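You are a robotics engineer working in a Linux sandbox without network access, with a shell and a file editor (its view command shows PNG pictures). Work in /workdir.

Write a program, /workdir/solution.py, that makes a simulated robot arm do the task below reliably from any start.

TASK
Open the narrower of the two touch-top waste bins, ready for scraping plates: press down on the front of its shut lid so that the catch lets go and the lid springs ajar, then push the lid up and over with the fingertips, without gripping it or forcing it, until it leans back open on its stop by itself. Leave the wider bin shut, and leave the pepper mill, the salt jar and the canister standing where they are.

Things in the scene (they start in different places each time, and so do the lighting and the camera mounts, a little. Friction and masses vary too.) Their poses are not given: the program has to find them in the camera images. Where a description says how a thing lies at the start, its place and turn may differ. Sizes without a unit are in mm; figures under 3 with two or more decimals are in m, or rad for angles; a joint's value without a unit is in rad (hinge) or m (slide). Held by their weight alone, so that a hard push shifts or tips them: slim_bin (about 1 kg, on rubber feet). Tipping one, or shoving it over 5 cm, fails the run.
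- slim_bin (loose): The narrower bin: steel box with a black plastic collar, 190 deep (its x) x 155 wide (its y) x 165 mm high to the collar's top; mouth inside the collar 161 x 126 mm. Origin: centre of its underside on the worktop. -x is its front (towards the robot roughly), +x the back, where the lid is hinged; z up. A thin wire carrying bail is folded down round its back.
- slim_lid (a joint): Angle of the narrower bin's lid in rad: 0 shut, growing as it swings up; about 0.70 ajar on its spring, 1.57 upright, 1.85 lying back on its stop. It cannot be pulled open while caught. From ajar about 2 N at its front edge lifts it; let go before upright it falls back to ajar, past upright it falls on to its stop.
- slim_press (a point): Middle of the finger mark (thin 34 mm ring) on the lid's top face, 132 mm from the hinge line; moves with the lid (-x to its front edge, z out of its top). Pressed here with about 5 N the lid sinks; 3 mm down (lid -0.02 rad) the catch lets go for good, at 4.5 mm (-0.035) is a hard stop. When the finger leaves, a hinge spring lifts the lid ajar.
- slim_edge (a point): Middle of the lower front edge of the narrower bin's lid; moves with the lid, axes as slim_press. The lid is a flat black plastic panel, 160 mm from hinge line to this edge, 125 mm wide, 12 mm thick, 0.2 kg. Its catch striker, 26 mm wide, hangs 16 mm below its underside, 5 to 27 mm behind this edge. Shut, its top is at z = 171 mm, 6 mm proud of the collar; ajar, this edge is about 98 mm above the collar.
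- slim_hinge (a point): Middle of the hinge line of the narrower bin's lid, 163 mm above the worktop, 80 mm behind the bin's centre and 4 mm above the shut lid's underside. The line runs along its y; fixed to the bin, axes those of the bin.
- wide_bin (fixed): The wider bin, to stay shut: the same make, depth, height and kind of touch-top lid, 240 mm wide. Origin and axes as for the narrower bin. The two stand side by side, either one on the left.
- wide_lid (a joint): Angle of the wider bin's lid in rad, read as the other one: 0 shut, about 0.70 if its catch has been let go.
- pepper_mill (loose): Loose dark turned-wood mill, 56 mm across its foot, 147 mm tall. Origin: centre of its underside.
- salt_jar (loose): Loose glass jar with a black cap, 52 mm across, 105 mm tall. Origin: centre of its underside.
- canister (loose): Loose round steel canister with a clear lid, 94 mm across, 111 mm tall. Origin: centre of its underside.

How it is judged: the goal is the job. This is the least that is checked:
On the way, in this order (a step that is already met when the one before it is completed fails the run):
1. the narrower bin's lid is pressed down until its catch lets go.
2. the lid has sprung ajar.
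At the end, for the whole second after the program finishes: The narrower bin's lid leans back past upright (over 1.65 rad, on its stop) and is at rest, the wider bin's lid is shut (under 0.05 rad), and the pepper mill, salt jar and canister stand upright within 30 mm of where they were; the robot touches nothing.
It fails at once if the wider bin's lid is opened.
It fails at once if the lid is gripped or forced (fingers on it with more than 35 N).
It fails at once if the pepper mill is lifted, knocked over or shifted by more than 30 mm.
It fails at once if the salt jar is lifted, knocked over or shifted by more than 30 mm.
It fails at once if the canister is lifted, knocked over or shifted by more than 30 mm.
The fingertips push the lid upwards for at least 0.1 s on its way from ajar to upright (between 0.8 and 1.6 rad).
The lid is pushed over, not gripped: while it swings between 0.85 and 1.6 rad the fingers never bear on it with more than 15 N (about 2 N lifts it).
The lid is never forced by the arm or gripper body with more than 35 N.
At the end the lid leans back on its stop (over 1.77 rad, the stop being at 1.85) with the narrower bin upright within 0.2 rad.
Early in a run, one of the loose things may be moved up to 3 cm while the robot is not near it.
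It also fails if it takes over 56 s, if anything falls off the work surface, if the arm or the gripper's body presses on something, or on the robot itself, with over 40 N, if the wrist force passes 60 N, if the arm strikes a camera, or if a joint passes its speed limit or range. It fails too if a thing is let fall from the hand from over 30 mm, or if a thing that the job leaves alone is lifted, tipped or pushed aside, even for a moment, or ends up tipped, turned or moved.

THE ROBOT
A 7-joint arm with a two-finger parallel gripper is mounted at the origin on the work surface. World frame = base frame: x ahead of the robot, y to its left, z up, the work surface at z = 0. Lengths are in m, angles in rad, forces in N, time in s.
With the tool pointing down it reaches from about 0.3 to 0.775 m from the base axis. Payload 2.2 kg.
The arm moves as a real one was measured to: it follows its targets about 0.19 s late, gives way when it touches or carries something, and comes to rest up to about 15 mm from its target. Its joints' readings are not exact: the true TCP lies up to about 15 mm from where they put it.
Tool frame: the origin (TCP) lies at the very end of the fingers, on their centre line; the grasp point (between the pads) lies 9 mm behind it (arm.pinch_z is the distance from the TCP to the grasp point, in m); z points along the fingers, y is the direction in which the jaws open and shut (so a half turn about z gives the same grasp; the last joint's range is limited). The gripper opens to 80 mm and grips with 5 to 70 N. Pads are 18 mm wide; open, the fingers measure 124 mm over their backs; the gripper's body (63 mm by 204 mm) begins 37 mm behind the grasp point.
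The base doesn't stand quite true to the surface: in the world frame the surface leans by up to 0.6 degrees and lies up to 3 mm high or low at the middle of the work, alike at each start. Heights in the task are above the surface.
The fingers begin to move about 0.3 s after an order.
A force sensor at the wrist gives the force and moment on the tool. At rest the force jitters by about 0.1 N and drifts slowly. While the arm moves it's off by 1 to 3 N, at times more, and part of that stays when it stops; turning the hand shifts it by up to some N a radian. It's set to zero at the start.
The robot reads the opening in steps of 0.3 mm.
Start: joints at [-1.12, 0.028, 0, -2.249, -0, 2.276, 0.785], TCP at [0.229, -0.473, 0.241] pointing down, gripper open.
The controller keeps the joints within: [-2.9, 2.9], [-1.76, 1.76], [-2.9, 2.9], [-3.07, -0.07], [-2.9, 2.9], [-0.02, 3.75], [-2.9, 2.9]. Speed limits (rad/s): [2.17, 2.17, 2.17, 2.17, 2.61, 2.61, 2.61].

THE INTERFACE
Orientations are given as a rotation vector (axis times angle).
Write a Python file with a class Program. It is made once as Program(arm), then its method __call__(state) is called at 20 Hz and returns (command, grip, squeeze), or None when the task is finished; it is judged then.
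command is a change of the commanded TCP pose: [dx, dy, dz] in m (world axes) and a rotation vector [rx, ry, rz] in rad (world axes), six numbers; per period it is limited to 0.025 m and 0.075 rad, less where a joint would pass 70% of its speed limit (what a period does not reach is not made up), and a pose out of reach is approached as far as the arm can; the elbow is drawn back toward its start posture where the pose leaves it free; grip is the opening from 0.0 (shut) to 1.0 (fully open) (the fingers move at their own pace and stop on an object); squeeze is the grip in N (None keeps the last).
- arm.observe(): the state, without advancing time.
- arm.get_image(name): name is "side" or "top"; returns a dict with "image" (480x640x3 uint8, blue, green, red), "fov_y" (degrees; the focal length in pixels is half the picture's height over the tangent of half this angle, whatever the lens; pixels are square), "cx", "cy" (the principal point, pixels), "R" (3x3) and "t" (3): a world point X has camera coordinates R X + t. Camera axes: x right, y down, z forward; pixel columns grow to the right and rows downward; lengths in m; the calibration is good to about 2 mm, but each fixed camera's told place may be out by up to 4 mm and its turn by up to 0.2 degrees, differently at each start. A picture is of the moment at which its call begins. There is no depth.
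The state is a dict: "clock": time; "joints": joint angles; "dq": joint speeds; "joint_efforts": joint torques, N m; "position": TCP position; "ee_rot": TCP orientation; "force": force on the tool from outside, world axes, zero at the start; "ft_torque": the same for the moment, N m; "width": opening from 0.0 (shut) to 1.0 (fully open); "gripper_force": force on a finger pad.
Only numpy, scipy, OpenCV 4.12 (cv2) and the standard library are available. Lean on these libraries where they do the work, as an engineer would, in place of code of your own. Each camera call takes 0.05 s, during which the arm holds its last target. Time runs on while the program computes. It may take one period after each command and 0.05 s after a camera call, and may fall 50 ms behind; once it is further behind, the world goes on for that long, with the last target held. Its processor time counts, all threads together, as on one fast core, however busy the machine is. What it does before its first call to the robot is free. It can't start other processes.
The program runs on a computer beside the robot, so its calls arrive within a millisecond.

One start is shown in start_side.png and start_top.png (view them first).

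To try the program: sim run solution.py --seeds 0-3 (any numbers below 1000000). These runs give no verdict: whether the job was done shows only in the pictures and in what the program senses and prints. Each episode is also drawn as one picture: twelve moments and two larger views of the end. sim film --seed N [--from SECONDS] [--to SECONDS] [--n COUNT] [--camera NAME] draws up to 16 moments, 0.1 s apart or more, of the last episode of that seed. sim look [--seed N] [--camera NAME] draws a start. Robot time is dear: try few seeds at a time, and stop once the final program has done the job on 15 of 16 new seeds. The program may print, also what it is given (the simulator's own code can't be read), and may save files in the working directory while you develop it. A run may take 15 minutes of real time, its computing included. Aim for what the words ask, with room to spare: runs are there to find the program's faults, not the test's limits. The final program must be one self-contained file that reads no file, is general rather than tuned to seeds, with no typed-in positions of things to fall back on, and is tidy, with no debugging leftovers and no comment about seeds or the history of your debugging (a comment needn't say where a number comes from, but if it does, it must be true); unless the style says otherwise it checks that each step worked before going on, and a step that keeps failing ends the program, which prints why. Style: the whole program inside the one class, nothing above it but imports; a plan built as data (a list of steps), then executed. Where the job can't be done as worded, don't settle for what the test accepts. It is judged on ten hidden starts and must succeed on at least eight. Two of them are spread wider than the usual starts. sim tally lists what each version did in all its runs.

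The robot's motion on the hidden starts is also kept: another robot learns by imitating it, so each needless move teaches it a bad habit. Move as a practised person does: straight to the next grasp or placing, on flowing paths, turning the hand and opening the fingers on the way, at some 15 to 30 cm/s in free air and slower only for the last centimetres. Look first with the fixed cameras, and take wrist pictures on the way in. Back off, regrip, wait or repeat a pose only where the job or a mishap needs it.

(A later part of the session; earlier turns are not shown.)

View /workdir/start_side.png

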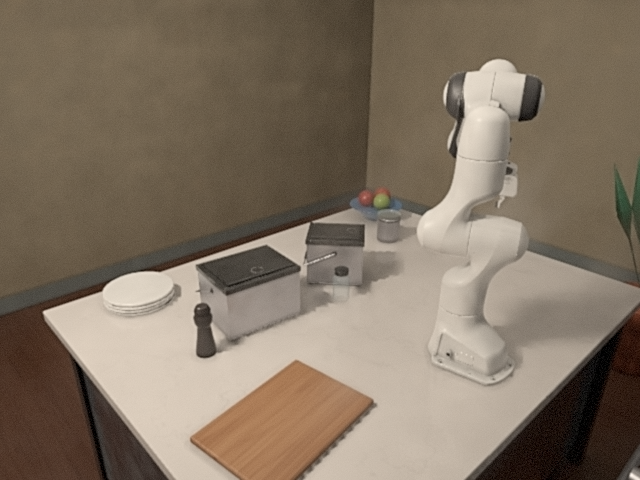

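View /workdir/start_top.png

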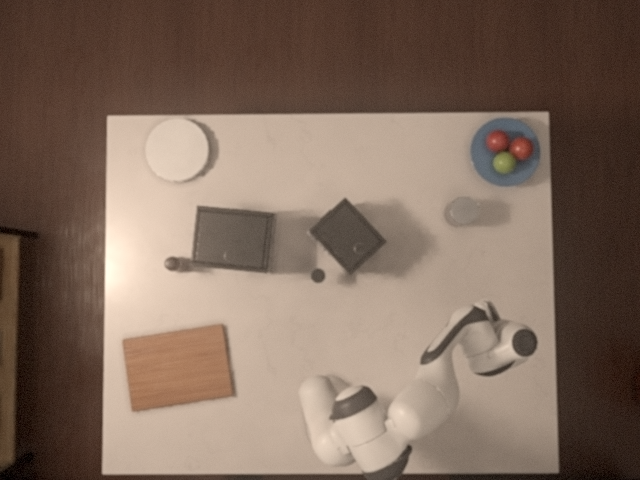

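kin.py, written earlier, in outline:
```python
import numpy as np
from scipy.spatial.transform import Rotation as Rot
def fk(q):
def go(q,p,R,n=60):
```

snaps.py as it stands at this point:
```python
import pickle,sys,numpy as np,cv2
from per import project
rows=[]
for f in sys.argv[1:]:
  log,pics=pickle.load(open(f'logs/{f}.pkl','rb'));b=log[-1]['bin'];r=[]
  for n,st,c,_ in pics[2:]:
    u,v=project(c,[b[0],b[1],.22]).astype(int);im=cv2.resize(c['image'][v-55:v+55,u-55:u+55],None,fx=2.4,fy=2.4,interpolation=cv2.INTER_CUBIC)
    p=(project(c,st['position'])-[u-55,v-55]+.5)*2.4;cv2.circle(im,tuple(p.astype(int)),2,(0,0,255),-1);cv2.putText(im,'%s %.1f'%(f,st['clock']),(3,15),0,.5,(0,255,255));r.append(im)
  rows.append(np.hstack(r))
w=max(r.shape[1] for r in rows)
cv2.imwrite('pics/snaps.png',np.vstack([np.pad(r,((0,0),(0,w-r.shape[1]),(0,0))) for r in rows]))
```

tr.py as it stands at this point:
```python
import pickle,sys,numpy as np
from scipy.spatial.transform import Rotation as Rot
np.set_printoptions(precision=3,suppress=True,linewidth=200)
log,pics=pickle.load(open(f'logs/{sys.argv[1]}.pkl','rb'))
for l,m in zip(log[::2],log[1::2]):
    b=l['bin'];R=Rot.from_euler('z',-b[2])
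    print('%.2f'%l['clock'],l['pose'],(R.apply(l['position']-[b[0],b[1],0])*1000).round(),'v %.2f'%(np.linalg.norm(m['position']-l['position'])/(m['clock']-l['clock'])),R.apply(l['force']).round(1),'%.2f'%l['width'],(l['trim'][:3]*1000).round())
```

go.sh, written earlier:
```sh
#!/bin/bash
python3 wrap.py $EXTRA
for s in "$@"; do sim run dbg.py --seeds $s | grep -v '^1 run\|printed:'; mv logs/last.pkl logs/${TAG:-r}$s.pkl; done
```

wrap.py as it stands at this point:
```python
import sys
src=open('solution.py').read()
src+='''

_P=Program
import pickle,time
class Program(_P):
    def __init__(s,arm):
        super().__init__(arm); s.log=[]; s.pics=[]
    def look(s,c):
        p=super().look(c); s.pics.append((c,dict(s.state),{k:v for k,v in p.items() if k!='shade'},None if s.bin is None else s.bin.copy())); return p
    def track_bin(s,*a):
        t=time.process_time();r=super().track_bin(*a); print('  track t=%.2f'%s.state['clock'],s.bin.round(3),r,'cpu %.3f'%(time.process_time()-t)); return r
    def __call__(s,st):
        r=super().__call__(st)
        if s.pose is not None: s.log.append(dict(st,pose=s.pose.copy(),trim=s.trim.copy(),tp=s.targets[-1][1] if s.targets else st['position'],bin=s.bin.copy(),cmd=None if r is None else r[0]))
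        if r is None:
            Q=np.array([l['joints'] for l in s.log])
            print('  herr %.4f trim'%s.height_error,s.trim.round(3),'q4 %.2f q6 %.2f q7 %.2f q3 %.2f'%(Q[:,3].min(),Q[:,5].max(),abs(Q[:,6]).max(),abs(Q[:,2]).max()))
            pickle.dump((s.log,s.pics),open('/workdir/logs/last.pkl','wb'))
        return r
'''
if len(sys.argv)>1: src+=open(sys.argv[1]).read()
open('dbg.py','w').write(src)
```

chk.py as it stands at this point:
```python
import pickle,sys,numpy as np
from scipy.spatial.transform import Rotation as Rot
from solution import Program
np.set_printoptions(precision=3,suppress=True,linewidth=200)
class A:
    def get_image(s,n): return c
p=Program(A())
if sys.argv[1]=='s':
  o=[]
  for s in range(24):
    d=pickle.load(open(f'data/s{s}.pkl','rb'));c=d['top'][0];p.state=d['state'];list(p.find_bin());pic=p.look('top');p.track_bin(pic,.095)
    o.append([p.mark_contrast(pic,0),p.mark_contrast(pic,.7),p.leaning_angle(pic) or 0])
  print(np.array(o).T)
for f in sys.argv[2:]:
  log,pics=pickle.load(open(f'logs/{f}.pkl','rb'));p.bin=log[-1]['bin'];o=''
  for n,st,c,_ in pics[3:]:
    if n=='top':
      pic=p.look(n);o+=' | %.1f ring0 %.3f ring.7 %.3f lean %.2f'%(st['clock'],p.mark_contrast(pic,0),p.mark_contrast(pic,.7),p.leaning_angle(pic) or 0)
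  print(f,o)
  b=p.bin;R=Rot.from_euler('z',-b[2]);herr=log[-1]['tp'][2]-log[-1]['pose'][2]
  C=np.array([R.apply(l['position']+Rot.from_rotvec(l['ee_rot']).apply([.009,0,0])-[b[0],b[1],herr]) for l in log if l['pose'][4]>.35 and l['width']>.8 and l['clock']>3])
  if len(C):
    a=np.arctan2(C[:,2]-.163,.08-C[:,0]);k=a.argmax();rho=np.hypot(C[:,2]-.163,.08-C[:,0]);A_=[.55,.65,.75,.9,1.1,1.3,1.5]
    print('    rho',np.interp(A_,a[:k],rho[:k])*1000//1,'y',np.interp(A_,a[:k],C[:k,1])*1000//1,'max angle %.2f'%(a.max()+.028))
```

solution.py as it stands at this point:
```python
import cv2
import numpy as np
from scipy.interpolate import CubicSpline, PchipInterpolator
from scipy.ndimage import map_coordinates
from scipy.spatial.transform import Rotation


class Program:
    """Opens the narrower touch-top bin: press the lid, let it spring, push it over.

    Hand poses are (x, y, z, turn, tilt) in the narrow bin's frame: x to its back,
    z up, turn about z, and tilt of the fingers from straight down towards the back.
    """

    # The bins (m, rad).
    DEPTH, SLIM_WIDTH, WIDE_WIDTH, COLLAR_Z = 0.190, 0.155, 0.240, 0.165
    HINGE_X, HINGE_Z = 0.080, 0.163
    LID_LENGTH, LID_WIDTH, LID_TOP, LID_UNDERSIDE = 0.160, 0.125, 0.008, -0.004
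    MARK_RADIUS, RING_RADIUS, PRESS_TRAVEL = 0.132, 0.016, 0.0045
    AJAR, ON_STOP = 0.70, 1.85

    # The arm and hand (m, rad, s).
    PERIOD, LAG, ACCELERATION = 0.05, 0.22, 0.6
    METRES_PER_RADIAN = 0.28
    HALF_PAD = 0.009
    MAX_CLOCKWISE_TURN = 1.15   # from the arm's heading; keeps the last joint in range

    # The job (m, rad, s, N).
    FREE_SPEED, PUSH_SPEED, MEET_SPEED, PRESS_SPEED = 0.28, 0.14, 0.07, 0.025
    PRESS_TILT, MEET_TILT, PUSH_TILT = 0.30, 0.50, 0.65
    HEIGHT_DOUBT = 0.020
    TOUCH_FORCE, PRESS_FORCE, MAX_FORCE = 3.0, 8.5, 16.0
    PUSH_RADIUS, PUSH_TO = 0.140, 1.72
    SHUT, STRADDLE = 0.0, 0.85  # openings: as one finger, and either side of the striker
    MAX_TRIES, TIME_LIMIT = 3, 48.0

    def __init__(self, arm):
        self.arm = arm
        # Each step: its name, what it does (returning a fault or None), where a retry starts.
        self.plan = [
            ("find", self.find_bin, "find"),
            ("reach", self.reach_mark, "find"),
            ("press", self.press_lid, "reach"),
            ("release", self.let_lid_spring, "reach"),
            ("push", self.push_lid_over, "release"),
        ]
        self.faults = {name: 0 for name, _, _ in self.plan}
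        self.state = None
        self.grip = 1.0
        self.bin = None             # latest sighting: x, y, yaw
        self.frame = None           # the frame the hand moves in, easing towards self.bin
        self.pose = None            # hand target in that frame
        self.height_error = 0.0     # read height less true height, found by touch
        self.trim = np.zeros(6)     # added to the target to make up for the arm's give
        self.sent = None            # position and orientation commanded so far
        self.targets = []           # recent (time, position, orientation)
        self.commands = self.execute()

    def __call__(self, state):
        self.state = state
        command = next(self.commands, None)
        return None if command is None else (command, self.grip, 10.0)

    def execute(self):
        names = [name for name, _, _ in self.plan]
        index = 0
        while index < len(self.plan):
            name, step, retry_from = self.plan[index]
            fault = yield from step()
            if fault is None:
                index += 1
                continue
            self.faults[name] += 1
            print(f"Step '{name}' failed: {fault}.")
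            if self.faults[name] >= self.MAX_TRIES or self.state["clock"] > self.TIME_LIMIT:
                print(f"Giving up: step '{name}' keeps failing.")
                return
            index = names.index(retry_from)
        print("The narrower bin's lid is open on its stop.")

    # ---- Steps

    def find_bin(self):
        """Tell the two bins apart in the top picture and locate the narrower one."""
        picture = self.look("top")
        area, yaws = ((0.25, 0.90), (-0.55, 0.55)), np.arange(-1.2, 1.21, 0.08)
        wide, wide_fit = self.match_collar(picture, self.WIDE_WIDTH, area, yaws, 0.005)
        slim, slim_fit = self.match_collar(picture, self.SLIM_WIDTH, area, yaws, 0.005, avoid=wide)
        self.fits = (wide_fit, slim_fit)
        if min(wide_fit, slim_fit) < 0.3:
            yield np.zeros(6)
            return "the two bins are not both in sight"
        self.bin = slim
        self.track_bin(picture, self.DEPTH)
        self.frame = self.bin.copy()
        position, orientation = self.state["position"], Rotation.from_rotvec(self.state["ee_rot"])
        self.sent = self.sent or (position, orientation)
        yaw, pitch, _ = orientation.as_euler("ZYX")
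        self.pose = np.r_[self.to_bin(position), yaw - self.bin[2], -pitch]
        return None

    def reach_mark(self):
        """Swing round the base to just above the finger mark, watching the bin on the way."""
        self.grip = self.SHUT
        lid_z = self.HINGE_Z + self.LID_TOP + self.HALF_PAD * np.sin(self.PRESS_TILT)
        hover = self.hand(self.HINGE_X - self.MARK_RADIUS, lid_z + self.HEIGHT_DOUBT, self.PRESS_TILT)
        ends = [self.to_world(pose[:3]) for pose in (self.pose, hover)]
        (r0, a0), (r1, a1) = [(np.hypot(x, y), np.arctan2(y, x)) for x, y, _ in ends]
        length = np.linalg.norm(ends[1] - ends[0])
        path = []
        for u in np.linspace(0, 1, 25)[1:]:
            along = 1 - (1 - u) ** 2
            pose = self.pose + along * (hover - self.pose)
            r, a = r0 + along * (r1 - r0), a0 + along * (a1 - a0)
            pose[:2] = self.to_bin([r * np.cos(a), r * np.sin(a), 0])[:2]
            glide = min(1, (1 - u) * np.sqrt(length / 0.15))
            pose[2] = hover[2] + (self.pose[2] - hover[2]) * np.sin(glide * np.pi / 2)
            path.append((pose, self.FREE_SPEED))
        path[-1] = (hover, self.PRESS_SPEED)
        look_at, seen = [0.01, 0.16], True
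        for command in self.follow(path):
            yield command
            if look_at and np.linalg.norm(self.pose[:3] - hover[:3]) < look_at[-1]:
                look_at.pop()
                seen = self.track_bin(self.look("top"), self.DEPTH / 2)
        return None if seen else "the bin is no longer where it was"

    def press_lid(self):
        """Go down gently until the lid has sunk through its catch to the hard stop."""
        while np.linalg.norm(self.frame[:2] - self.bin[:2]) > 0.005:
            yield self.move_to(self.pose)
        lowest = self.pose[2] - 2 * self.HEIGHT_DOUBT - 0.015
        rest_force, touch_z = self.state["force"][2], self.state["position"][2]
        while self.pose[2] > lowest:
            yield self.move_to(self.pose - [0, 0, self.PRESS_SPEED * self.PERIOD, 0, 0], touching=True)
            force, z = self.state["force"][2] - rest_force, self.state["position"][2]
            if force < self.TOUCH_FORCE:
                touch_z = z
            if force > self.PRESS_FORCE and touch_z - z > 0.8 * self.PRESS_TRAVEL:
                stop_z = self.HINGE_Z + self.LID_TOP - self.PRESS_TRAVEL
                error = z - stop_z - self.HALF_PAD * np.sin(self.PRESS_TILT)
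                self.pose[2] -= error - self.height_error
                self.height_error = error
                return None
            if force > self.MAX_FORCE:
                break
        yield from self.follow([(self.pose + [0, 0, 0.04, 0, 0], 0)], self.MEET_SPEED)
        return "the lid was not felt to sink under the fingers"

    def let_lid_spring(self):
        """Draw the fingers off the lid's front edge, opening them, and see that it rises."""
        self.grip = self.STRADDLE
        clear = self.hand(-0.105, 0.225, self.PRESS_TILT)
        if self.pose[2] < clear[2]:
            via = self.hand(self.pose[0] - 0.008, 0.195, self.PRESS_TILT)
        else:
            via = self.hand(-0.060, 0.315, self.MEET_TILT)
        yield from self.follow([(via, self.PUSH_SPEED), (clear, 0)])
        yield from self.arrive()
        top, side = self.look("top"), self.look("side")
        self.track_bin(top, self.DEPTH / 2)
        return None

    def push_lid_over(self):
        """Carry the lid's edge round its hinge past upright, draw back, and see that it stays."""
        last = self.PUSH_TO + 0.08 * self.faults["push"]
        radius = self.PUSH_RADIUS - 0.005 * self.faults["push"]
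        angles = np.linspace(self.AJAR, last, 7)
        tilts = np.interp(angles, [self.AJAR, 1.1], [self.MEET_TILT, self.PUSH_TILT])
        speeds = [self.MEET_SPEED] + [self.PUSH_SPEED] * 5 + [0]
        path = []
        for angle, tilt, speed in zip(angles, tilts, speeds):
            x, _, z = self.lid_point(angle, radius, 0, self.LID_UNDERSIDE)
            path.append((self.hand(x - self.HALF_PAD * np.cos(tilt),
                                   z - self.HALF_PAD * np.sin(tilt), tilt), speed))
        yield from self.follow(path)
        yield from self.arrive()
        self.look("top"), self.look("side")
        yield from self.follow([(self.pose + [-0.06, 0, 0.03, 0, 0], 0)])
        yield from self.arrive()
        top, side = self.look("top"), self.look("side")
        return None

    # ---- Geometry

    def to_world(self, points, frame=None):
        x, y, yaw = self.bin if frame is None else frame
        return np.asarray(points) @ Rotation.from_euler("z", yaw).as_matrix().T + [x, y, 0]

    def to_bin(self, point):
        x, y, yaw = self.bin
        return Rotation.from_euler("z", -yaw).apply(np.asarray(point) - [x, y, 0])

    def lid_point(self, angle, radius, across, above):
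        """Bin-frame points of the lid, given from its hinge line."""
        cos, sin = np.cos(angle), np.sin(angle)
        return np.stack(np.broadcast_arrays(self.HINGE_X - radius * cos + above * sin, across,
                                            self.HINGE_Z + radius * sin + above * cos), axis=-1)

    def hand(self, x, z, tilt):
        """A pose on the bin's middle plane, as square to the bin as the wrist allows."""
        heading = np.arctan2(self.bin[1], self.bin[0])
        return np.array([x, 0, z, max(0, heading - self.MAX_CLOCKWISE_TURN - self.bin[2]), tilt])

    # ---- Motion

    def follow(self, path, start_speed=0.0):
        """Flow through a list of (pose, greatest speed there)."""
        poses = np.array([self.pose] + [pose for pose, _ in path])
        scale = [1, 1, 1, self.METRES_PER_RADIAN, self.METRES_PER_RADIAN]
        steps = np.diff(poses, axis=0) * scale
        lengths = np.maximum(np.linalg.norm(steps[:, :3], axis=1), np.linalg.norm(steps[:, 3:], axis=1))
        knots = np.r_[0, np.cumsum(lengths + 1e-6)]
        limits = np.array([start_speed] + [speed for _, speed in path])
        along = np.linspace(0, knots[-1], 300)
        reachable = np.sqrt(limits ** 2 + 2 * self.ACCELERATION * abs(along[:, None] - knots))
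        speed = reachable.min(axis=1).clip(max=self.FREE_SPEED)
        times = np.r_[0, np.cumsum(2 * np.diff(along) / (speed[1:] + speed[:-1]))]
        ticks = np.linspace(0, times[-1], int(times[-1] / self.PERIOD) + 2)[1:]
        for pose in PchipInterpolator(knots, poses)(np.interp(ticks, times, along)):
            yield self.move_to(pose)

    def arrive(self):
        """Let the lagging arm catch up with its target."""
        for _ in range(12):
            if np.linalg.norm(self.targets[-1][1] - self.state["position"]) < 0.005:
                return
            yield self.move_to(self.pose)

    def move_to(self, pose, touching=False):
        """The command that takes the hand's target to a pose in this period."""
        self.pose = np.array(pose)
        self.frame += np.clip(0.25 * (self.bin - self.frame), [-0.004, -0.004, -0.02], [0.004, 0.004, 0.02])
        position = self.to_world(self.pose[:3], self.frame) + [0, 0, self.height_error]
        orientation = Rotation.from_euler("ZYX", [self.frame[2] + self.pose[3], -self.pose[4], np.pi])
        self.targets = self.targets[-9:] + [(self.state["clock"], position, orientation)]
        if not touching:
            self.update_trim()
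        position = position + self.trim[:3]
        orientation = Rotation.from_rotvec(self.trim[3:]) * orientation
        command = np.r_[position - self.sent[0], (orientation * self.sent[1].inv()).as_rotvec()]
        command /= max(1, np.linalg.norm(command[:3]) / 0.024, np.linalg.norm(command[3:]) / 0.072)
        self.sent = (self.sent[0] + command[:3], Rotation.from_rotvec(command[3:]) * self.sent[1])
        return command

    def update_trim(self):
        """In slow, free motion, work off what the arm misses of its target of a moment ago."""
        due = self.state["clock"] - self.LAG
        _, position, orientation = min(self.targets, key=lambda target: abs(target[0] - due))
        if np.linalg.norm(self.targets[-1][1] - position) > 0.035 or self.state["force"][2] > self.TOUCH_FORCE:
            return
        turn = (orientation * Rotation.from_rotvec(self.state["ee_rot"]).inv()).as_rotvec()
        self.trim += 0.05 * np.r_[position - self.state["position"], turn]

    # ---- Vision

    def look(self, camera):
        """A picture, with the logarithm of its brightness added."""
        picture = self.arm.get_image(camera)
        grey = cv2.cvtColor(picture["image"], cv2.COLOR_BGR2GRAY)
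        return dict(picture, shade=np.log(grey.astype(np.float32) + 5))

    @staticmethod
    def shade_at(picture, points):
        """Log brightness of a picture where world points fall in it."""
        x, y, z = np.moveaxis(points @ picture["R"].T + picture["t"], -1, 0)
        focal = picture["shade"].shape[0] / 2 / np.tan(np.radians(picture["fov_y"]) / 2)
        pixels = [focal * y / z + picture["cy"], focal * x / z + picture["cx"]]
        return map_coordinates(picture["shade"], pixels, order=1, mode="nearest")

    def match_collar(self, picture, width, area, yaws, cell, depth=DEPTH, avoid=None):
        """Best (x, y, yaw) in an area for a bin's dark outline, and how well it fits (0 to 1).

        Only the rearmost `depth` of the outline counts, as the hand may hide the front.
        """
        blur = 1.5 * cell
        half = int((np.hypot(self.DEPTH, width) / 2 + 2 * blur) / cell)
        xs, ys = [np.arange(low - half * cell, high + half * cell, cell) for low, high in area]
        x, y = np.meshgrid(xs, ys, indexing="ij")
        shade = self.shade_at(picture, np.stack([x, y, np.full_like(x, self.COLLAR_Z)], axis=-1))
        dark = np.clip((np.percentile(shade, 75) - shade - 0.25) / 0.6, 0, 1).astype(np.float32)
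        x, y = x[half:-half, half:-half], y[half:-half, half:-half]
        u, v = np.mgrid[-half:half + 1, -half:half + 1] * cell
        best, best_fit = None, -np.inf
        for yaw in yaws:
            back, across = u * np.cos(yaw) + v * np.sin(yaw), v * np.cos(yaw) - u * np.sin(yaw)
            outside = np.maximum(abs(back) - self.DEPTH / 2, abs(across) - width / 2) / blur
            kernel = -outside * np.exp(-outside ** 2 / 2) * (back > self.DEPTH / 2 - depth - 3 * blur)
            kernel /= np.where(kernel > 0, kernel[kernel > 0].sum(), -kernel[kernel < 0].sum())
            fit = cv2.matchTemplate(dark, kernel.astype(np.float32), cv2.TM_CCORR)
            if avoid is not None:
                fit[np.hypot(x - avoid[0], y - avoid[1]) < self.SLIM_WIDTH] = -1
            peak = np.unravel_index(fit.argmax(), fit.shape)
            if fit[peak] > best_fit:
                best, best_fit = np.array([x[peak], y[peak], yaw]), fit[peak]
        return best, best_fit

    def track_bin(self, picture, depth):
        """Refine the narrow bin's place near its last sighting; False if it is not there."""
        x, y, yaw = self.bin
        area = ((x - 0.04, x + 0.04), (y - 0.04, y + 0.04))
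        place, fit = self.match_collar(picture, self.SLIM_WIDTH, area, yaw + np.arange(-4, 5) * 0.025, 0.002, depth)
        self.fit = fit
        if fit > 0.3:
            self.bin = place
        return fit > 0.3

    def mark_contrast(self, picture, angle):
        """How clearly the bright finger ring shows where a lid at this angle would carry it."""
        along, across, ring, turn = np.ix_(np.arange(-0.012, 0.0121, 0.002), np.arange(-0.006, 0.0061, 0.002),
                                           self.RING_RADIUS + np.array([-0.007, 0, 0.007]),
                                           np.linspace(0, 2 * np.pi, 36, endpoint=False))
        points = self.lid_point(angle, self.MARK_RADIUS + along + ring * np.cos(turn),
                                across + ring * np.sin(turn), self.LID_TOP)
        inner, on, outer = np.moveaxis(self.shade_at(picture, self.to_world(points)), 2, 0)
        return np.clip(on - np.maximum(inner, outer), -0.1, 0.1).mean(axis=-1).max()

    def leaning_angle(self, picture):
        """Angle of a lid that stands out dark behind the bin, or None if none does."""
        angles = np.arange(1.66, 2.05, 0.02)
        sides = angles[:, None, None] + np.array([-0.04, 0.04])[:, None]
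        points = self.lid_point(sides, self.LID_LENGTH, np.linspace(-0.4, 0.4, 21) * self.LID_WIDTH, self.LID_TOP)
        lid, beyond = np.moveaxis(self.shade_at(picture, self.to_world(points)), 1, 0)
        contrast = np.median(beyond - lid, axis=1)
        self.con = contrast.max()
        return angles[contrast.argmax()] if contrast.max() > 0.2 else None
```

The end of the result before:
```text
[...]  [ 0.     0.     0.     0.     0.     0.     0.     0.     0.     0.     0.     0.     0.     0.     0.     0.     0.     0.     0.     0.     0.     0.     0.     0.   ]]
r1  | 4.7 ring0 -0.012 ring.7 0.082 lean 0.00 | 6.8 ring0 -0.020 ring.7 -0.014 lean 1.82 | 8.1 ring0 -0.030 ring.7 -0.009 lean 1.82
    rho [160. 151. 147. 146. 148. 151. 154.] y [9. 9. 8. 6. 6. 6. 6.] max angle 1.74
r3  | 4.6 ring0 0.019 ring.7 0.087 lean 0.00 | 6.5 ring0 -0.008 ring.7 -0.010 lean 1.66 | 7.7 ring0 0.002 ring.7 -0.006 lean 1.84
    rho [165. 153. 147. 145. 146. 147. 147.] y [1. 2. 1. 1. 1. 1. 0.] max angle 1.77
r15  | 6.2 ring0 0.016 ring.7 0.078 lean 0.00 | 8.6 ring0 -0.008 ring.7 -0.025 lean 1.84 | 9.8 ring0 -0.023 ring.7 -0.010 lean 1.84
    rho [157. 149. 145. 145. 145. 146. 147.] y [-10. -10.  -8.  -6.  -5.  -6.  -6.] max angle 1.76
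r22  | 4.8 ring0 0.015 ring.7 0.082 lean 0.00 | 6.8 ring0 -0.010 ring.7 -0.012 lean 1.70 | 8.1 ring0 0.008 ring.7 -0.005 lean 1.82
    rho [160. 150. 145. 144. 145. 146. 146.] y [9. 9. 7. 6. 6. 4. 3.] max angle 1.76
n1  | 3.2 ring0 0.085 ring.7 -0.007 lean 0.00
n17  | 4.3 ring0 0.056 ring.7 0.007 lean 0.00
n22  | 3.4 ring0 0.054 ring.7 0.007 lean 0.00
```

```bash
cd /workdir; cat > lim.py <<'E'
from kin import *
for z in(.17,.225,.245):
  for r in(.30,.32,.34,.36,.38,.40):
    print(z,r,[round(go(q0*[0,1,1,1,1,1,1],np.array([r,0,z]),ori(0,a),20)[0][3],2).item() for a in(0,.1,.2,.3,.4,.5)])
E
python3 lim.py
```

```text
0.17 0.3 [-3.01, -3.08, -3.15, -3.21, -3.28, -3.33]
0.17 0.32 [-2.95, -3.02, -3.09, -3.15, -3.21, -3.26]
0.17 0.34 [-2.89, -2.96, -3.03, -3.09, -3.15, -3.2]
0.17 0.36 [-2.83, -2.9, -2.97, -3.03, -3.08, -3.13]
0.17 0.38 [-2.77, -2.84, -2.91, -2.97, -3.02, -3.07]
0.17 0.4 [-2.71, -2.78, -2.85, -2.91, -2.96, -3.01]
0.225 0.3 [-2.95, -3.02, -3.09, -3.17, -3.24, -3.31]
0.225 0.32 [-2.9, -2.97, -3.04, -3.11, -3.18, -3.24]
0.225 0.34 [-2.84, -2.91, -2.98, -3.05, -3.12, -3.18]
0.225 0.36 [-2.78, -2.85, -2.93, -2.99, -3.06, -3.12]
0.225 0.38 [-2.72, -2.8, -2.87, -2.94, -3.0, -3.06]
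0.225 0.4 [-2.67, -2.74, -2.81, -2.88, -2.94, -3.0]
0.245 0.3 [-2.92, -2.99, -3.06, -3.13, -3.21, -3.28]
0.245 0.32 [-2.87, -2.94, -3.01, -3.08, -3.15, -3.22]
0.245 0.34 [-2.81, -2.88, -2.96, -3.03, -3.1, -3.16]
0.245 0.36 [-2.76, -2.83, -2.9, -2.97, -3.04, -3.1]
0.245 0.38 [-2.7, -2.77, -2.85, -2.92, -2.98, -3.04]
0.245 0.4 [-2.64, -2.72, -2.79, -2.86, -2.92, -2.99]
```

```bash
cd /workdir; python3 - <<'E'
s=open('solution.py').read()
def rep(a,b):
    global s
    assert s.count(a)==1,a
    s=s.replace(a,b)
rep("PERIOD, LAG, ACCELERATION = 0.05, 0.22, 0.6","PERIOD, LAG, ACCELERATION = 0.05, 0.25, 0.6")
rep("    MAX_CLOCKWISE_TURN = 1.15   # from the arm's heading; keeps the last joint in range\n",
"""    MAX_CLOCKWISE_TURN = 1.15               # from the arm's heading; keeps the last joint in range
    INNER_REACH, TILT_PER_METRE = 0.30, 4.0  # tilt allowed beyond the inner reach; spares the elbow
""")
rep("0.28, 0.14, 0.07, 0.025","0.28, 0.15, 0.07, 0.03")
rep("HEIGHT_DOUBT = 0.020","HOVER_HEIGHT, SEARCH_DEPTH = 0.016, 0.055")
rep("lid_z + self.HEIGHT_DOUBT","lid_z + self.HOVER_HEIGHT")
rep("self.pose[2] - 2 * self.HEIGHT_DOUBT - 0.015","self.pose[2] - self.SEARCH_DEPTH")
rep("PUSH_RADIUS, PUSH_TO = 0.140, 1.72","PUSH_RADIUS, PUSH_TO = 0.134, 1.72")
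rep("    MAX_TRIES, TIME_LIMIT = 3, 48.0\n","""    MAX_TRIES, TIME_LIMIT = 3, 44.0

    # Least evidence taken from a picture.
    MIN_OUTLINE_FIT, MIN_RING_CONTRAST, MIN_EDGE_CONTRAST = 0.3, 0.025, 0.2
""")
rep("        self.fits = (wide_fit, slim_fit)\n","")
rep("slim_fit) < 0.3","slim_fit) < self.MIN_OUTLINE_FIT")
rep("""        self.fit = fit
        if fit > 0.3:
            self.bin = place
        return fit > 0.3
""","""        if fit < self.MIN_OUTLINE_FIT:
            return False
        self.bin = place
        return True
""")
rep("        self.con = contrast.max()\n","")
rep("contrast.max() > 0.2","contrast.max() > self.MIN_EDGE_CONTRAST")
rep("z - stop_z - self.HALF_PAD * np.sin(self.PRESS_TILT)","z - stop_z - self.HALF_PAD * np.sin(self.pose[4])")
rep("self.hand(-0.105, 0.225,","self.hand(-0.105, 0.222,")
rep("""        top, side = self.look("top"), self.look("side")
        self.track_bin(top, self.DEPTH / 2)
        return None
""","""        for _ in range(2):
            picture = self.look()
            self.track_bin(picture, self.DEPTH / 2)
            shut, ajar = self.mark_contrast(picture, 0), self.mark_contrast(picture, self.AJAR)
            if ajar > max(shut, self.MIN_RING_CONTRAST):
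                return None
            yield from self.hold(0.5)
        if shut > self.MIN_RING_CONTRAST:
            return "the lid is still shut"
        print("The finger mark cannot be made out; going by the catch felt in the press.")
        return None
""")
rep("""        self.look("top"), self.look("side")
""","")
rep("""        top, side = self.look("top"), self.look("side")
        return None
""","""        for _ in range(3):
            angle = self.leaning_angle(self.look())
            if angle is not None and angle > self.ON_STOP - 0.1:
                return None
            yield from self.hold(0.4)
        return "the lid is not leaning on its stop"
""")
rep('''as square to the bin as the wrist allows."""
        heading = np.arctan2(self.bin[1], self.bin[0])
        return np.array([x, 0, z, max(0, heading - self.MAX_CLOCKWISE_TURN - self.bin[2]), tilt])
''','''as square to it and as tilted as the joints allow."""
        heading = np.arctan2(self.bin[1], self.bin[0])
        turn = max(0, heading - self.MAX_CLOCKWISE_TURN - self.bin[2])
        reach = np.linalg.norm(self.to_world([x, 0, 0]))
        return np.array([x, 0, z, turn, min(tilt, self.TILT_PER_METRE * (reach - self.INNER_REACH))])
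''')
rep('''    def move_to(self''','''    def hold(self, seconds):
        for _ in range(round(seconds / self.PERIOD)):
            yield self.move_to(self.pose)

    def move_to(self''')
rep('''    def look(self, camera):
        """A picture, with the logarithm of its brightness added."""
        picture = self.arm.get_image(camera)''','''    def look(self):
        """A picture from the top camera, with the logarithm of its brightness added."""
        picture = self.arm.get_image("top")''')
s=s.replace('self.look("top")','self.look()')
open('solution.py','w').write(s)
w=open('wrap.py').read()
w=w.replace("def look(s,c):","def look(s):").replace("super().look(c); s.pics.append((c,","super().look(); s.pics.append(('top',")
w=w.replace("print('  track t=%.2f'%s.state['clock'],s.bin.round(3),r,'cpu %.3f'%(time.process_time()-t))","print(' %.1f'%s.state['clock'],s.bin.round(3),r,end='')")
w=w.replace("            pickle.dump(","            s.pics.append(('side',dict(st),s.arm.get_image('side'),None))\n            pickle.dump(")
open('wrap.py','w').write(w)
c=open('chk.py').read().replace("look('top')","look()").replace("look(n)","look()");open('chk.py','w').write(c)
E
./go.sh 1 5 11 21 9 7 | grep -v drawn; python3 chk.py x r1 r5 r11 r21 r9 r7; sed -i 's/pics\[2:\]/pics[1:]/' snaps.py; python3 snaps.py r1 r5 r11 r21 r9 r7
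```

View /workdir/pics/snaps.png

```text
seed 1: ran (9.45 s)
  peaks (forces smoothed over 0.04 s; joint_speed as a share of its limit): {'wrist_N': 14.13, 'joint_speed': 0.34}
     0.0 [ 0.545 -0.278  0.215] True 1.1 [ 0.545 -0.278  0.215] True 1.9 [ 0.545 -0.278  0.215] True 4.5 [ 0.545 -0.278  0.215] TrueThe narrower bin's lid is open on its stop.
      herr 0.0028 trim [-0.005  0.002  0.     0.005  0.004  0.003] q4 -2.37 q6 2.68 q7 0.79 q3 0.26
seed 5: ran (8.75 s)
  peaks (forces smoothed over 0.04 s; joint_speed as a share of its limit): {'wrist_N': 12.34, 'joint_speed': 0.25}
     0.0 [ 0.525 -0.257 -0.4  ] True 1.0 [ 0.525 -0.255 -0.4  ] True 1.8 [ 0.525 -0.255 -0.4  ] True 4.2 [ 0.525 -0.255 -0.4  ] TrueThe narrower bin's lid is open on its stop.
      herr 0.0027 trim [-0.005  0.002 -0.     0.011  0.013 -0.007] q4 -2.64 q6 3.06 q7 0.79 q3 0.26
seed 11: ran (10.9 s)
  peaks (forces smoothed over 0.04 s; joint_speed as a share of its limit): {'wrist_N': 12.8, 'joint_speed': 0.33}
     0.0 [ 0.44   0.27  -0.105] True 2.9 [ 0.44   0.27  -0.105] True 3.6 [ 0.44   0.27  -0.105] True 6.1 [ 0.44   0.27  -0.105] TrueThe narrower bin's lid is open on its stop.
      herr 0.0002 trim [-0.005 -0.003  0.001 -0.004  0.003  0.002] q4 -2.70 q6 2.75 q7 2.19 q3 0.64
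seed 21: ran (11.15 s)
  peaks (forces smoothed over 0.04 s; joint_speed as a share of its limit): {'wrist_N': 10.41, 'joint_speed': 0.22}
     0.0 [ 0.627  0.173 -0.535] True 2.8 [ 0.623  0.175 -0.51 ] True 3.5 [ 0.621  0.175 -0.51 ] True 6.3 [ 0.623  0.175 -0.51 ] TrueThe narrower bin's lid is open on its stop.
      herr 0.0019 trim [-0.006 -0.001  0.001  0.005  0.002 -0.01 ] q4 -2.25 q6 2.56 q7 2.24 q3 0.33
seed 9: ran (9.4 s)
  peaks (forces smoothed over 0.04 s; joint_speed as a share of its limit): {'wrist_N': 14.99, 'joint_speed': 0.38}
     0.0 [ 0.49  -0.242  0.345] True 1.1 [ 0.488 -0.242  0.32 ] True 1.9 [ 0.488 -0.242  0.32 ] True 4.6 [ 0.488 -0.242  0.32 ] TrueThe narrower bin's lid is open on its stop.
      herr 0.0027 trim [-0.006  0.002  0.001  0.006  0.011 -0.002] q4 -2.54 q6 2.68 q7 0.79 q3 0.16
seed 7: ran (9.4 s)
  peaks (forces smoothed over 0.04 s; joint_speed as a share of its limit): {'wrist_N': 11.92, 'joint_speed': 0.34}
     0.0 [ 0.553 -0.06   0.105] True 1.6 [ 0.551 -0.06   0.105] True 2.4 [ 0.551 -0.06   0.105] True 4.9 [ 0.551 -0.06   0.105] TrueThe narrower bin's lid is open on its stop.
      herr 0.0023 trim [-0.006  0.002  0.     0.011  0.015 -0.001] q4 -2.71 q6 2.99 q7 0.79 q3 0.32
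r1  | 4.5 ring0 -0.021 ring.7 0.077 lean 0.00 | 8.1 ring0 -0.026 ring.7 -0.003 lean 1.82
    rho [153. 145. 142. 144. 147. 150. 152.] y [ 9. 10.  9.  7.  7.  8.  9.] max angle 1.69
r5  | 4.2 ring0 -0.006 ring.7 0.078 lean 0.00 | 7.3 ring0 -0.008 ring.7 -0.006 lean 1.82
    rho [157. 146. 142. 141. 142. 142. 140.] y [1. 1. 0. 1. 1. 1. 1.] max angle 1.71
r11  | 6.1 ring0 0.016 ring.7 0.059 lean 0.00 | 9.5 ring0 -0.006 ring.7 -0.016 lean 1.82
    rho [152. 142. 138. 138. 140. 141. 140.] y [-11. -12. -10.  -9.  -9.  -8.  -8.] max angle 1.71
r21  | 6.3 ring0 0.027 ring.7 0.046 lean 0.00 | 9.8 ring0 -0.035 ring.7 -0.021 lean 1.84
    rho [151. 143. 140. 139. 140. 141. 140.] y [-13. -14. -12. -10. -11. -11. -11.] max angle 1.70
r9  | 4.6 ring0 0.017 ring.7 0.096 lean 0.00 | 8.0 ring0 -0.028 ring.7 -0.024 lean 1.84
    rho [150. 143. 141. 139. 139. 139. 138.] y [10. 10.  9.  8.  8.  8.  8.] max angle 1.70
r7  | 4.9 ring0 0.016 ring.7 0.078 lean 0.00 | 8.0 ring0 -0.007 ring.7 -0.018 lean 1.82
    rho [157. 146. 141. 141. 142. 142. 140.] y [4. 4. 3. 3. 3. 2. 1.] max angle 1.71
```

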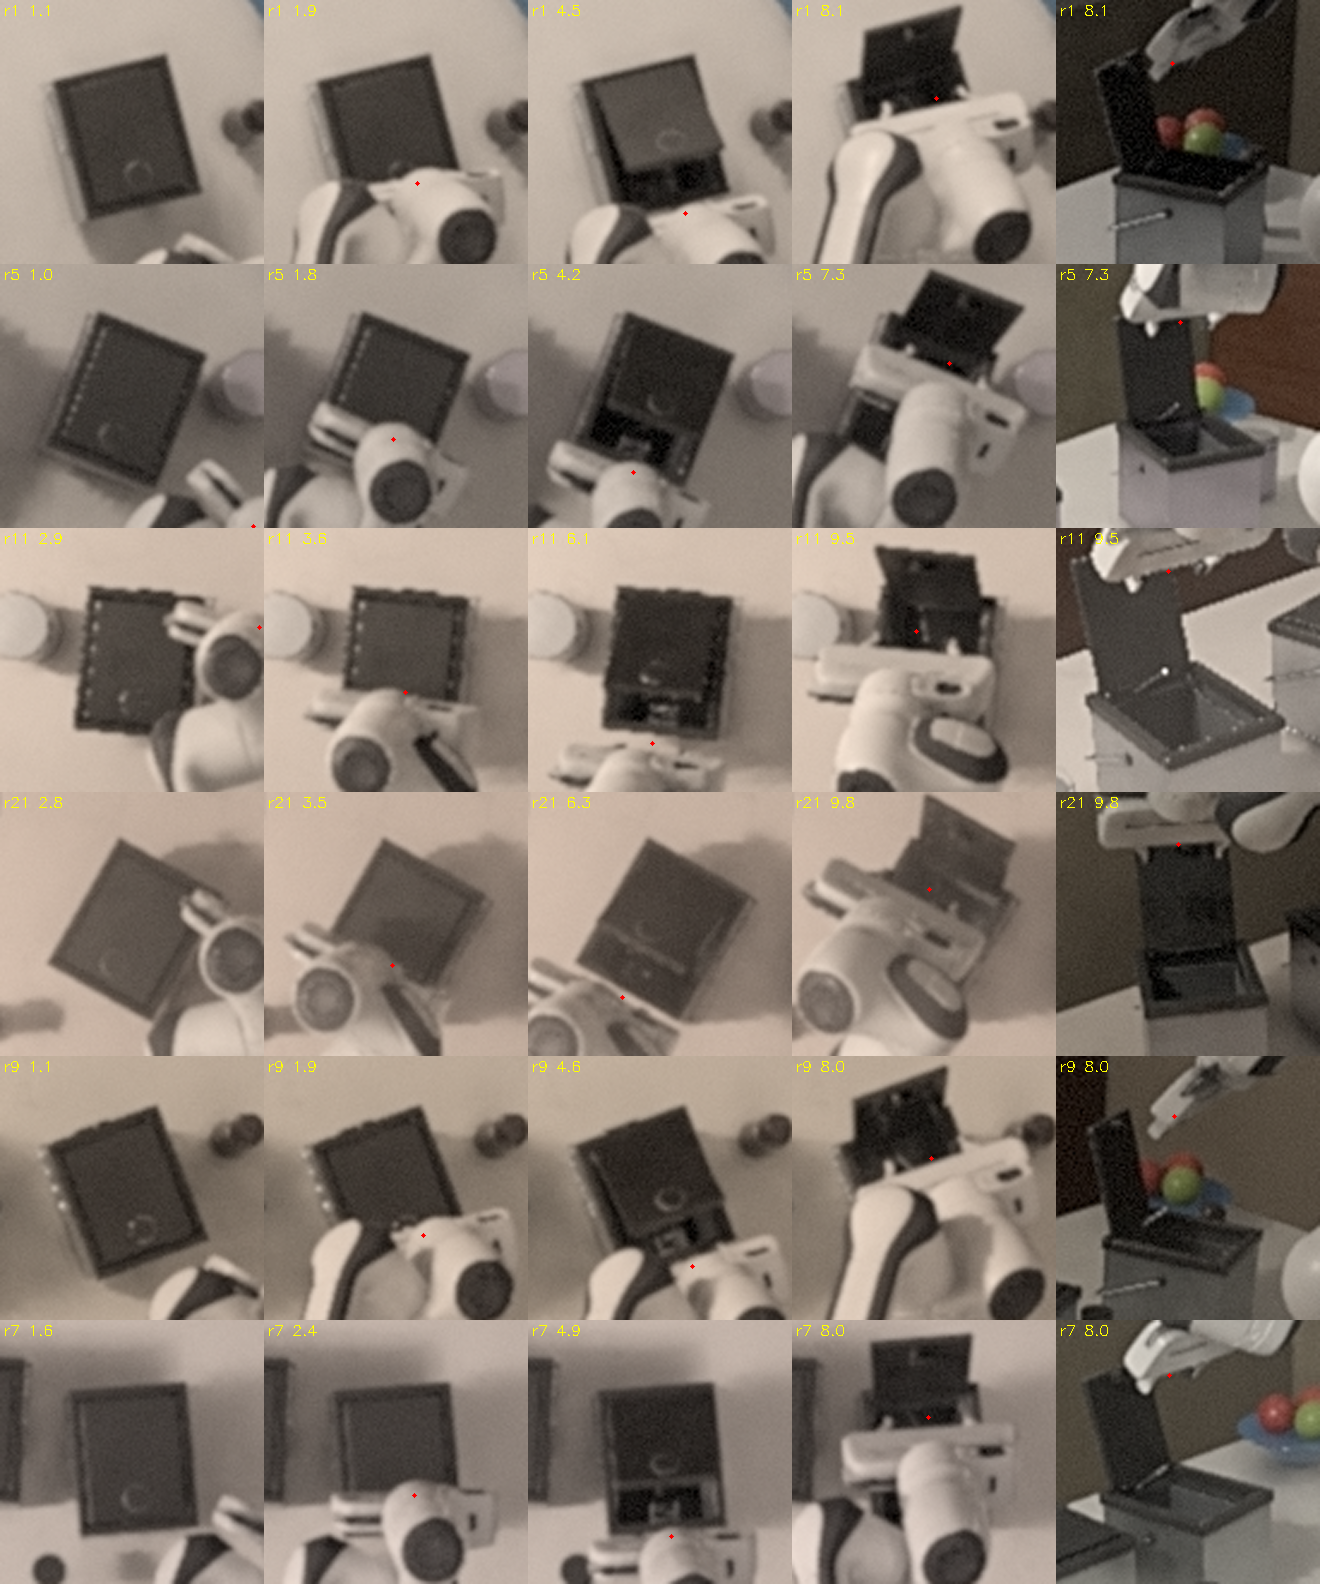

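```bash
cd /workdir; python3 - <<'E'
s=open('solution.py').read()
def rep(a,b):
    global s
    assert s.count(a)==1,a
    s=s.replace(a,b)
rep("0.28, 0.15, 0.07, 0.03","0.28, 0.13, 0.07, 0.03")
rep("""        if np.linalg.norm(self.targets[-1][1] - position) > 0.035 or self.state["force"][2] > self.TOUCH_FORCE:
            return
""","""        speed = np.linalg.norm(self.targets[-1][1] - position) / self.LAG
        if speed > self.TRIM_SPEED or self.state["force"][2] > self.TOUCH_FORCE:
            return
""")
rep("self.trim += 0.05 *","self.trim += self.TRIM_GAIN *")
rep("    METRES_PER_RADIAN = 0.28\n","    TRIM_GAIN, TRIM_SPEED = 0.10, 0.19\n    METRES_PER_RADIAN = 0.28\n")
rep("if ajar > max(shut, self.MIN_RING_CONTRAST):","if self.mark_contrast(picture, self.AJAR) > self.MIN_RING_CONTRAST:")
rep("            shut, ajar = self.mark_contrast(picture, 0), self.mark_contrast(picture, self.AJAR)\n","")
rep("if shut > self.MIN_RING_CONTRAST:","if self.mark_contrast(picture, 0) > self.MIN_RING_CONTRAST:")
rep("0.3, 0.025, 0.2","0.3, 0.022, 0.2")
open('solution.py','w').write(s)
E
./go.sh 1 21 5 | grep -v drawn; python3 chk.py x r1 r21 r5; python3 tr.py r1 | tail -n +15
```

```text
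seed 1: ran (8.7 s)
  peaks (forces smoothed over 0.04 s; joint_speed as a share of its limit): {'wrist_N': 14.07, 'joint_speed': 0.34}
     0.0 [ 0.545 -0.278  0.215] True 1.1 [ 0.545 -0.278  0.215] True 1.9 [ 0.545 -0.278  0.215] True 4.3 [ 0.545 -0.278  0.215] TrueThe narrower bin's lid is open on its stop.
      herr 0.0028 trim [-0.011  0.005  0.002  0.004  0.011  0.005] q4 -2.39 q6 2.68 q7 0.79 q3 0.26
seed 21: ran (10.3 s)
  peaks (forces smoothed over 0.04 s; joint_speed as a share of its limit): {'wrist_N': 10.4, 'joint_speed': 0.24}
     0.0 [ 0.627  0.173 -0.535] True 2.8 [ 0.623  0.175 -0.51 ] True 3.5 [ 0.621  0.175 -0.51 ] True 6.0 [ 0.623  0.175 -0.51 ] TrueThe narrower bin's lid is open on its stop.
      herr 0.0020 trim [-0.012 -0.002  0.001  0.011  0.011 -0.016] q4 -2.25 q6 2.56 q7 2.26 q3 0.33
seed 5: ran (8.4 s)
  peaks (forces smoothed over 0.04 s; joint_speed as a share of its limit): {'wrist_N': 12.57, 'joint_speed': 0.25}
     0.0 [ 0.525 -0.257 -0.4  ] True 1.0 [ 0.525 -0.255 -0.4  ] True 1.8 [ 0.525 -0.255 -0.4  ] True 4.2 [ 0.525 -0.255 -0.4  ] TrueThe narrower bin's lid is open on its stop.
      herr 0.0026 trim [-0.013  0.006  0.002  0.012  0.017 -0.01 ] q4 -2.66 q6 3.07 q7 0.79 q3 0.26
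r1  | 4.3 ring0 -0.024 ring.7 0.081 lean 0.00 | 7.3 ring0 -0.032 ring.7 -0.006 lean 1.86
    rho [155. 144. 140. 139. 140. 142. 146.] y [11.  8.  5.  2.  1.  2.  3.] max angle 1.74
r21  | 6.0 ring0 0.025 ring.7 0.046 lean 0.00 | 8.9 ring0 -0.016 ring.7 -0.010 lean 1.84
    rho [153. 143. 138. 136. 135. 136. 136.] y [-14. -12.  -7.  -3.  -2.  -1.  -1.] max angle 1.74
r5  | 4.2 ring0 -0.002 ring.7 0.093 lean 0.00 | 7.0 ring0 -0.003 ring.7 -0.005 lean 1.82
    rho [159. 144. 137. 134. 134. 135. 135.] y [1. 1. 0. 0. 1. 0. 0.] max angle 1.76
1.50 [-0.084 -0.025  0.227 -0.159  0.264] [-132.  -55.  243.] v 0.25 [0.2 0.4 0.1] 0.01 [-0. -0. -0.]
1.60 [-0.067 -0.012  0.217 -0.077  0.283] [-111.  -42.  240.] v 0.26 [ 0.1  1.9 -0.4] 0.01 [-0. -0. -0.]
1.70 [-0.057 -0.004  0.206 -0.025  0.294] [-91. -28. 235.] v 0.24 [0.  0.8 0.3] 0.01 [-0. -0. -0.]
1.80 [-0.053 -0.     0.196 -0.003  0.299] [-73. -15. 226.] v 0.21 [0.6 2.1 1.5] 0.01 [-0. -1. -1.]
1.95 [-0.052  0.     0.19   0.     0.3  ] [-57.  -2. 210.] v 0.12 [ 2.   2.1 -0.3] 0.01 [-0. -2. -2.]
2.05 [-0.052  0.     0.187  0.     0.3  ] [-54.   1. 200.] v 0.08 [0.9 1.6 0. ] 0.01 [-0. -2. -2.]
2.15 [-0.052  0.     0.184  0.     0.3  ] [-53.  -0. 192.] v 0.05 [ 0.4  1.4 -0.4] 0.01 [-0. -2. -2.]
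2.25 [-0.052  0.     0.181  0.     0.3  ] [-53.  -0. 188.] v 0.03 [ 0.8  1.1 -0.1] 0.01 [-0. -2. -2.]
2.35 [-0.052  0.     0.178  0.     0.3  ] [-53.  -1. 185.] v 0.02 [0.5 1.2 0.2] 0.01 [-0. -2. -2.]
2.45 [-0.052  0.     0.175  0.     0.3  ] [-53.  -1. 183.] v 0.02 [0.3 1.2 0.4] 0.01 [-0. -2. -2.]
2.55 [-0.052  0.     0.172  0.     0.3  ] [-53.  -1. 181.] v 0.02 [0.3 1.3 0.1] 0.01 [-0. -2. -2.]
2.65 [-0.052  0.     0.169  0.     0.3  ] [-53.  -1. 178.] v 0.03 [0.1 1.5 1.3] 0.01 [-0. -2. -2.]
2.75 [-0.052  0.     0.166  0.     0.3  ] [-53.  -2. 176.] v 0.00 [-1.6  2.9  4.9] 0.01 [-0. -2. -2.]
2.85 [-0.052  0.     0.163  0.     0.3  ] [-53.  -2. 176.] v 0.00 [-1.2  2.6  4.8] 0.01 [-0. -2. -2.]
2.95 [-0.052  0.     0.16   0.     0.3  ] [-53.  -2. 175.] v 0.01 [-1.7  2.6  5.2] 0.01 [-0. -2. -2.]
3.05 [-0.052  0.     0.157  0.     0.3  ] [-53.  -2. 174.] v 0.02 [-1.5  2.4  5.5] 0.01 [-0. -2. -2.]
3.15 [-0.052  0.     0.153  0.     0.3  ] [-53.  -2. 172.] v 0.00 [-3.9  5.  12.5] 0.01 [-0. -2. -2.]
3.25 [-0.052  0.     0.159  0.     0.3  ] [-53.  -2. 172.] v 0.00 [-4.5  5.6 12.5] 0.01 [-0. -2. -2.]
3.35 [-0.053  0.     0.171  0.     0.3  ] [-53.  -2. 172.] v 0.00 [-4.6  5.2 11.2] 0.01 [-0. -2. -2.]
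3.45 [-0.057  0.     0.187  0.     0.3  ] [-53.  -2. 172.] v 0.01 [-3.   4.9  5.7] 0.01 [-0. -2. -2.]
3.55 [-0.061  0.     0.197  0.     0.3  ] [-53.  -2. 174.] v 0.04 [0.8 2.1 0. ] 0.08 [-1. -1. -3.]
3.65 [-0.071  0.     0.208  0.     0.3  ] [-53.  -4. 178.] v 0.08 [ 0.6  1.6 -0.3] 0.20 [-1. -1. -3.]
3.75 [-0.086  0.     0.216  0.     0.3  ] [-55.  -6. 186.] v 0.11 [ 1.8  1.7 -0. ] 0.32 [-2.  0. -1.]
3.85 [-0.098  0.     0.22   0.     0.3  ] [-61.  -7. 197.] v 0.14 [2.  1.5 0.1] 0.45 [-3.  1.  0.]
3.95 [-0.104  0.     0.222  0.     0.3  ] [-71.  -9. 208.] v 0.16 [ 0.2  0.9 -0.4] 0.57 [-4.  3.  2.]
4.05 [-0.105  0.     0.222  0.     0.3  ] [-84.  -9. 217.] v 0.14 [0.3 1.4 0.7] 0.70 [-6.  4.  3.]
4.15 [-0.105  0.     0.222  0.     0.3  ] [-96.  -7. 222.] v 0.09 [-0.2  0.6  0.9] 0.81 [-8.  5.  3.]
4.25 [-0.105  0.     0.222  0.     0.3  ] [-102.   -5.  225.] v 0.05 [-0.2  0.7  0.3] 0.85 [-9.  6.  3.]
4.40 [-0.102  0.     0.222  0.     0.307] [-106.   -1.  226.] v 0.02 [0.  1.3 0.5] 0.85 [-9.  7.  3.]
4.50 [-0.092  0.     0.223  0.     0.33 ] [-107.    1.  226.] v 0.01 [0.2 1.1 0.5] 0.85 [-9.  7.  3.]
4.60 [-0.077  0.     0.225  0.     0.368] [-106.    2.  226.] v 0.05 [0.3 0.5 0.5] 0.85 [-8.  6.  3.]
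4.70 [-0.058  0.     0.231  0.     0.421] [-101.    6.  226.] v 0.10 [-0.2  0.5 -0.5] 0.85 [-7.  6.  3.]
4.80 [-0.043  0.     0.237  0.     0.466] [-91.  10. 230.] v 0.16 [-0.1  1.4  0.2] 0.85 [-6.  4.  2.]
4.90 [-0.034  0.     0.241  0.     0.496] [-76.  11. 237.] v 0.18 [-0.1  1.4  0.4] 0.85 [-4.  2.  1.]
5.00 [-0.027  0.     0.247  0.     0.521] [-60.  11. 244.] v 0.15 [-0.1  0.9  1.1] 0.85 [-1.  1. -1.]
5.10 [-0.018  0.     0.257  0.     0.56 ] [-47.  10. 248.] v 0.11 [0.7 1.7 0.3] 0.85 [ 1. -1. -2.]
5.20 [-0.006  0.     0.266  0.     0.607] [-38.   8. 251.] v 0.09 [-3.2  3.6  1.5] 0.85 [ 3. -2. -3.]
5.30 [0.006 0.    0.274 0.    0.635] [-30.   6. 257.] v 0.13 [-4.1  2.5  1.8] 0.85 [ 4. -3. -4.]
5.40 [0.02  0.    0.281 0.    0.65 ] [-19.   3. 266.] v 0.15 [-4.2  2.4  2. ] 0.85 [ 6. -4. -4.]
5.50 [0.034 0.    0.286 0.    0.65 ] [ -7.   2. 275.] v 0.16 [-4.2  2.6  3. ] 0.85 [ 6. -4. -4.]
5.60 [0.048 0.    0.289 0.    0.65 ] [  7.   1. 284.] v 0.17 [-3.9  4.1  3.5] 0.85 [ 6. -4. -4.]
5.70 [0.064 0.    0.291 0.    0.65 ] [ 23.   2. 292.] v 0.18 [-3.6  3.3  4.2] 0.85 [ 6. -4. -4.]
5.80 [0.077 0.    0.291 0.    0.65 ] [ 39.   3. 299.] v 0.17 [-2.9  3.4  5.4] 0.85 [ 6. -4. -4.]
5.90 [0.086 0.    0.291 0.    0.65 ] [ 55.   3. 304.] v 0.16 [-3.1  4.3  7. ] 0.85 [ 6. -4. -4.]
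6.00 [0.089 0.    0.291 0.    0.65 ] [ 70.   4. 309.] v 0.14 [-2.9  3.6  9.3] 0.85 [ 6. -4. -4.]
6.10 [0.089 0.    0.291 0.    0.65 ] [ 83.   4. 312.] v 0.09 [-0.3  4.   8.5] 0.85 [ 6. -4. -4.]
6.20 [0.089 0.    0.291 0.    0.65 ] [ 89.   4. 307.] v 0.11 [0.5 2.1 1.5] 0.85 [ 6. -5. -7.]
6.30 [0.088 0.    0.291 0.    0.65 ] [ 90.   2. 296.] v 0.10 [ 0.1  0.9 -0.3] 0.85 [ 6. -5. -8.]
6.40 [0.083 0.    0.293 0.    0.65 ] [ 90.   1. 288.] v 0.05 [0.  1.4 0.1] 0.85 [ 6. -5. -8.]
6.50 [0.073 0.    0.298 0.    0.65 ] [ 90.  -0. 284.] v 0.01 [ 0.6  0.8 -0.3] 0.85 [ 6. -5. -6.]
6.60 [0.059 0.    0.306 0.    0.65 ] [ 89.  -2. 285.] v 0.05 [ 0.5  1.7 -0.4] 0.85 [ 5. -5. -4.]
6.70 [0.044 0.    0.313 0.    0.65 ] [ 87.  -6. 289.] v 0.11 [-0.1  0.5  0.2] 0.85 [ 4. -5. -2.]
6.80 [0.034 0.    0.318 0.    0.65 ] [ 79. -11. 296.] v 0.15 [ 0.5  1.3 -0.9] 0.85 [ 1. -3. -0.]
6.90 [0.029 0.    0.32  0.    0.65 ] [ 67. -14. 305.] v 0.17 [ 0.2  0.7 -0.1] 0.85 [-2. -1.  1.]
7.00 [0.029 0.    0.321 0.    0.65 ] [ 53. -14. 315.] v 0.15 [-0.4  0.6  0.6] 0.85 [-6.  1.  2.]
7.10 [0.029 0.    0.321 0.    0.65 ] [ 42. -12. 322.] v 0.10 [-0.9  1.1  1.1] 0.85 [-9.  3.  3.]
7.20 [0.029 0.    0.321 0.    0.65 ] [ 35.  -7. 326.] v 0.07 [-0.8  1.2  0.7] 0.85 [-11.   4.   2.]
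```

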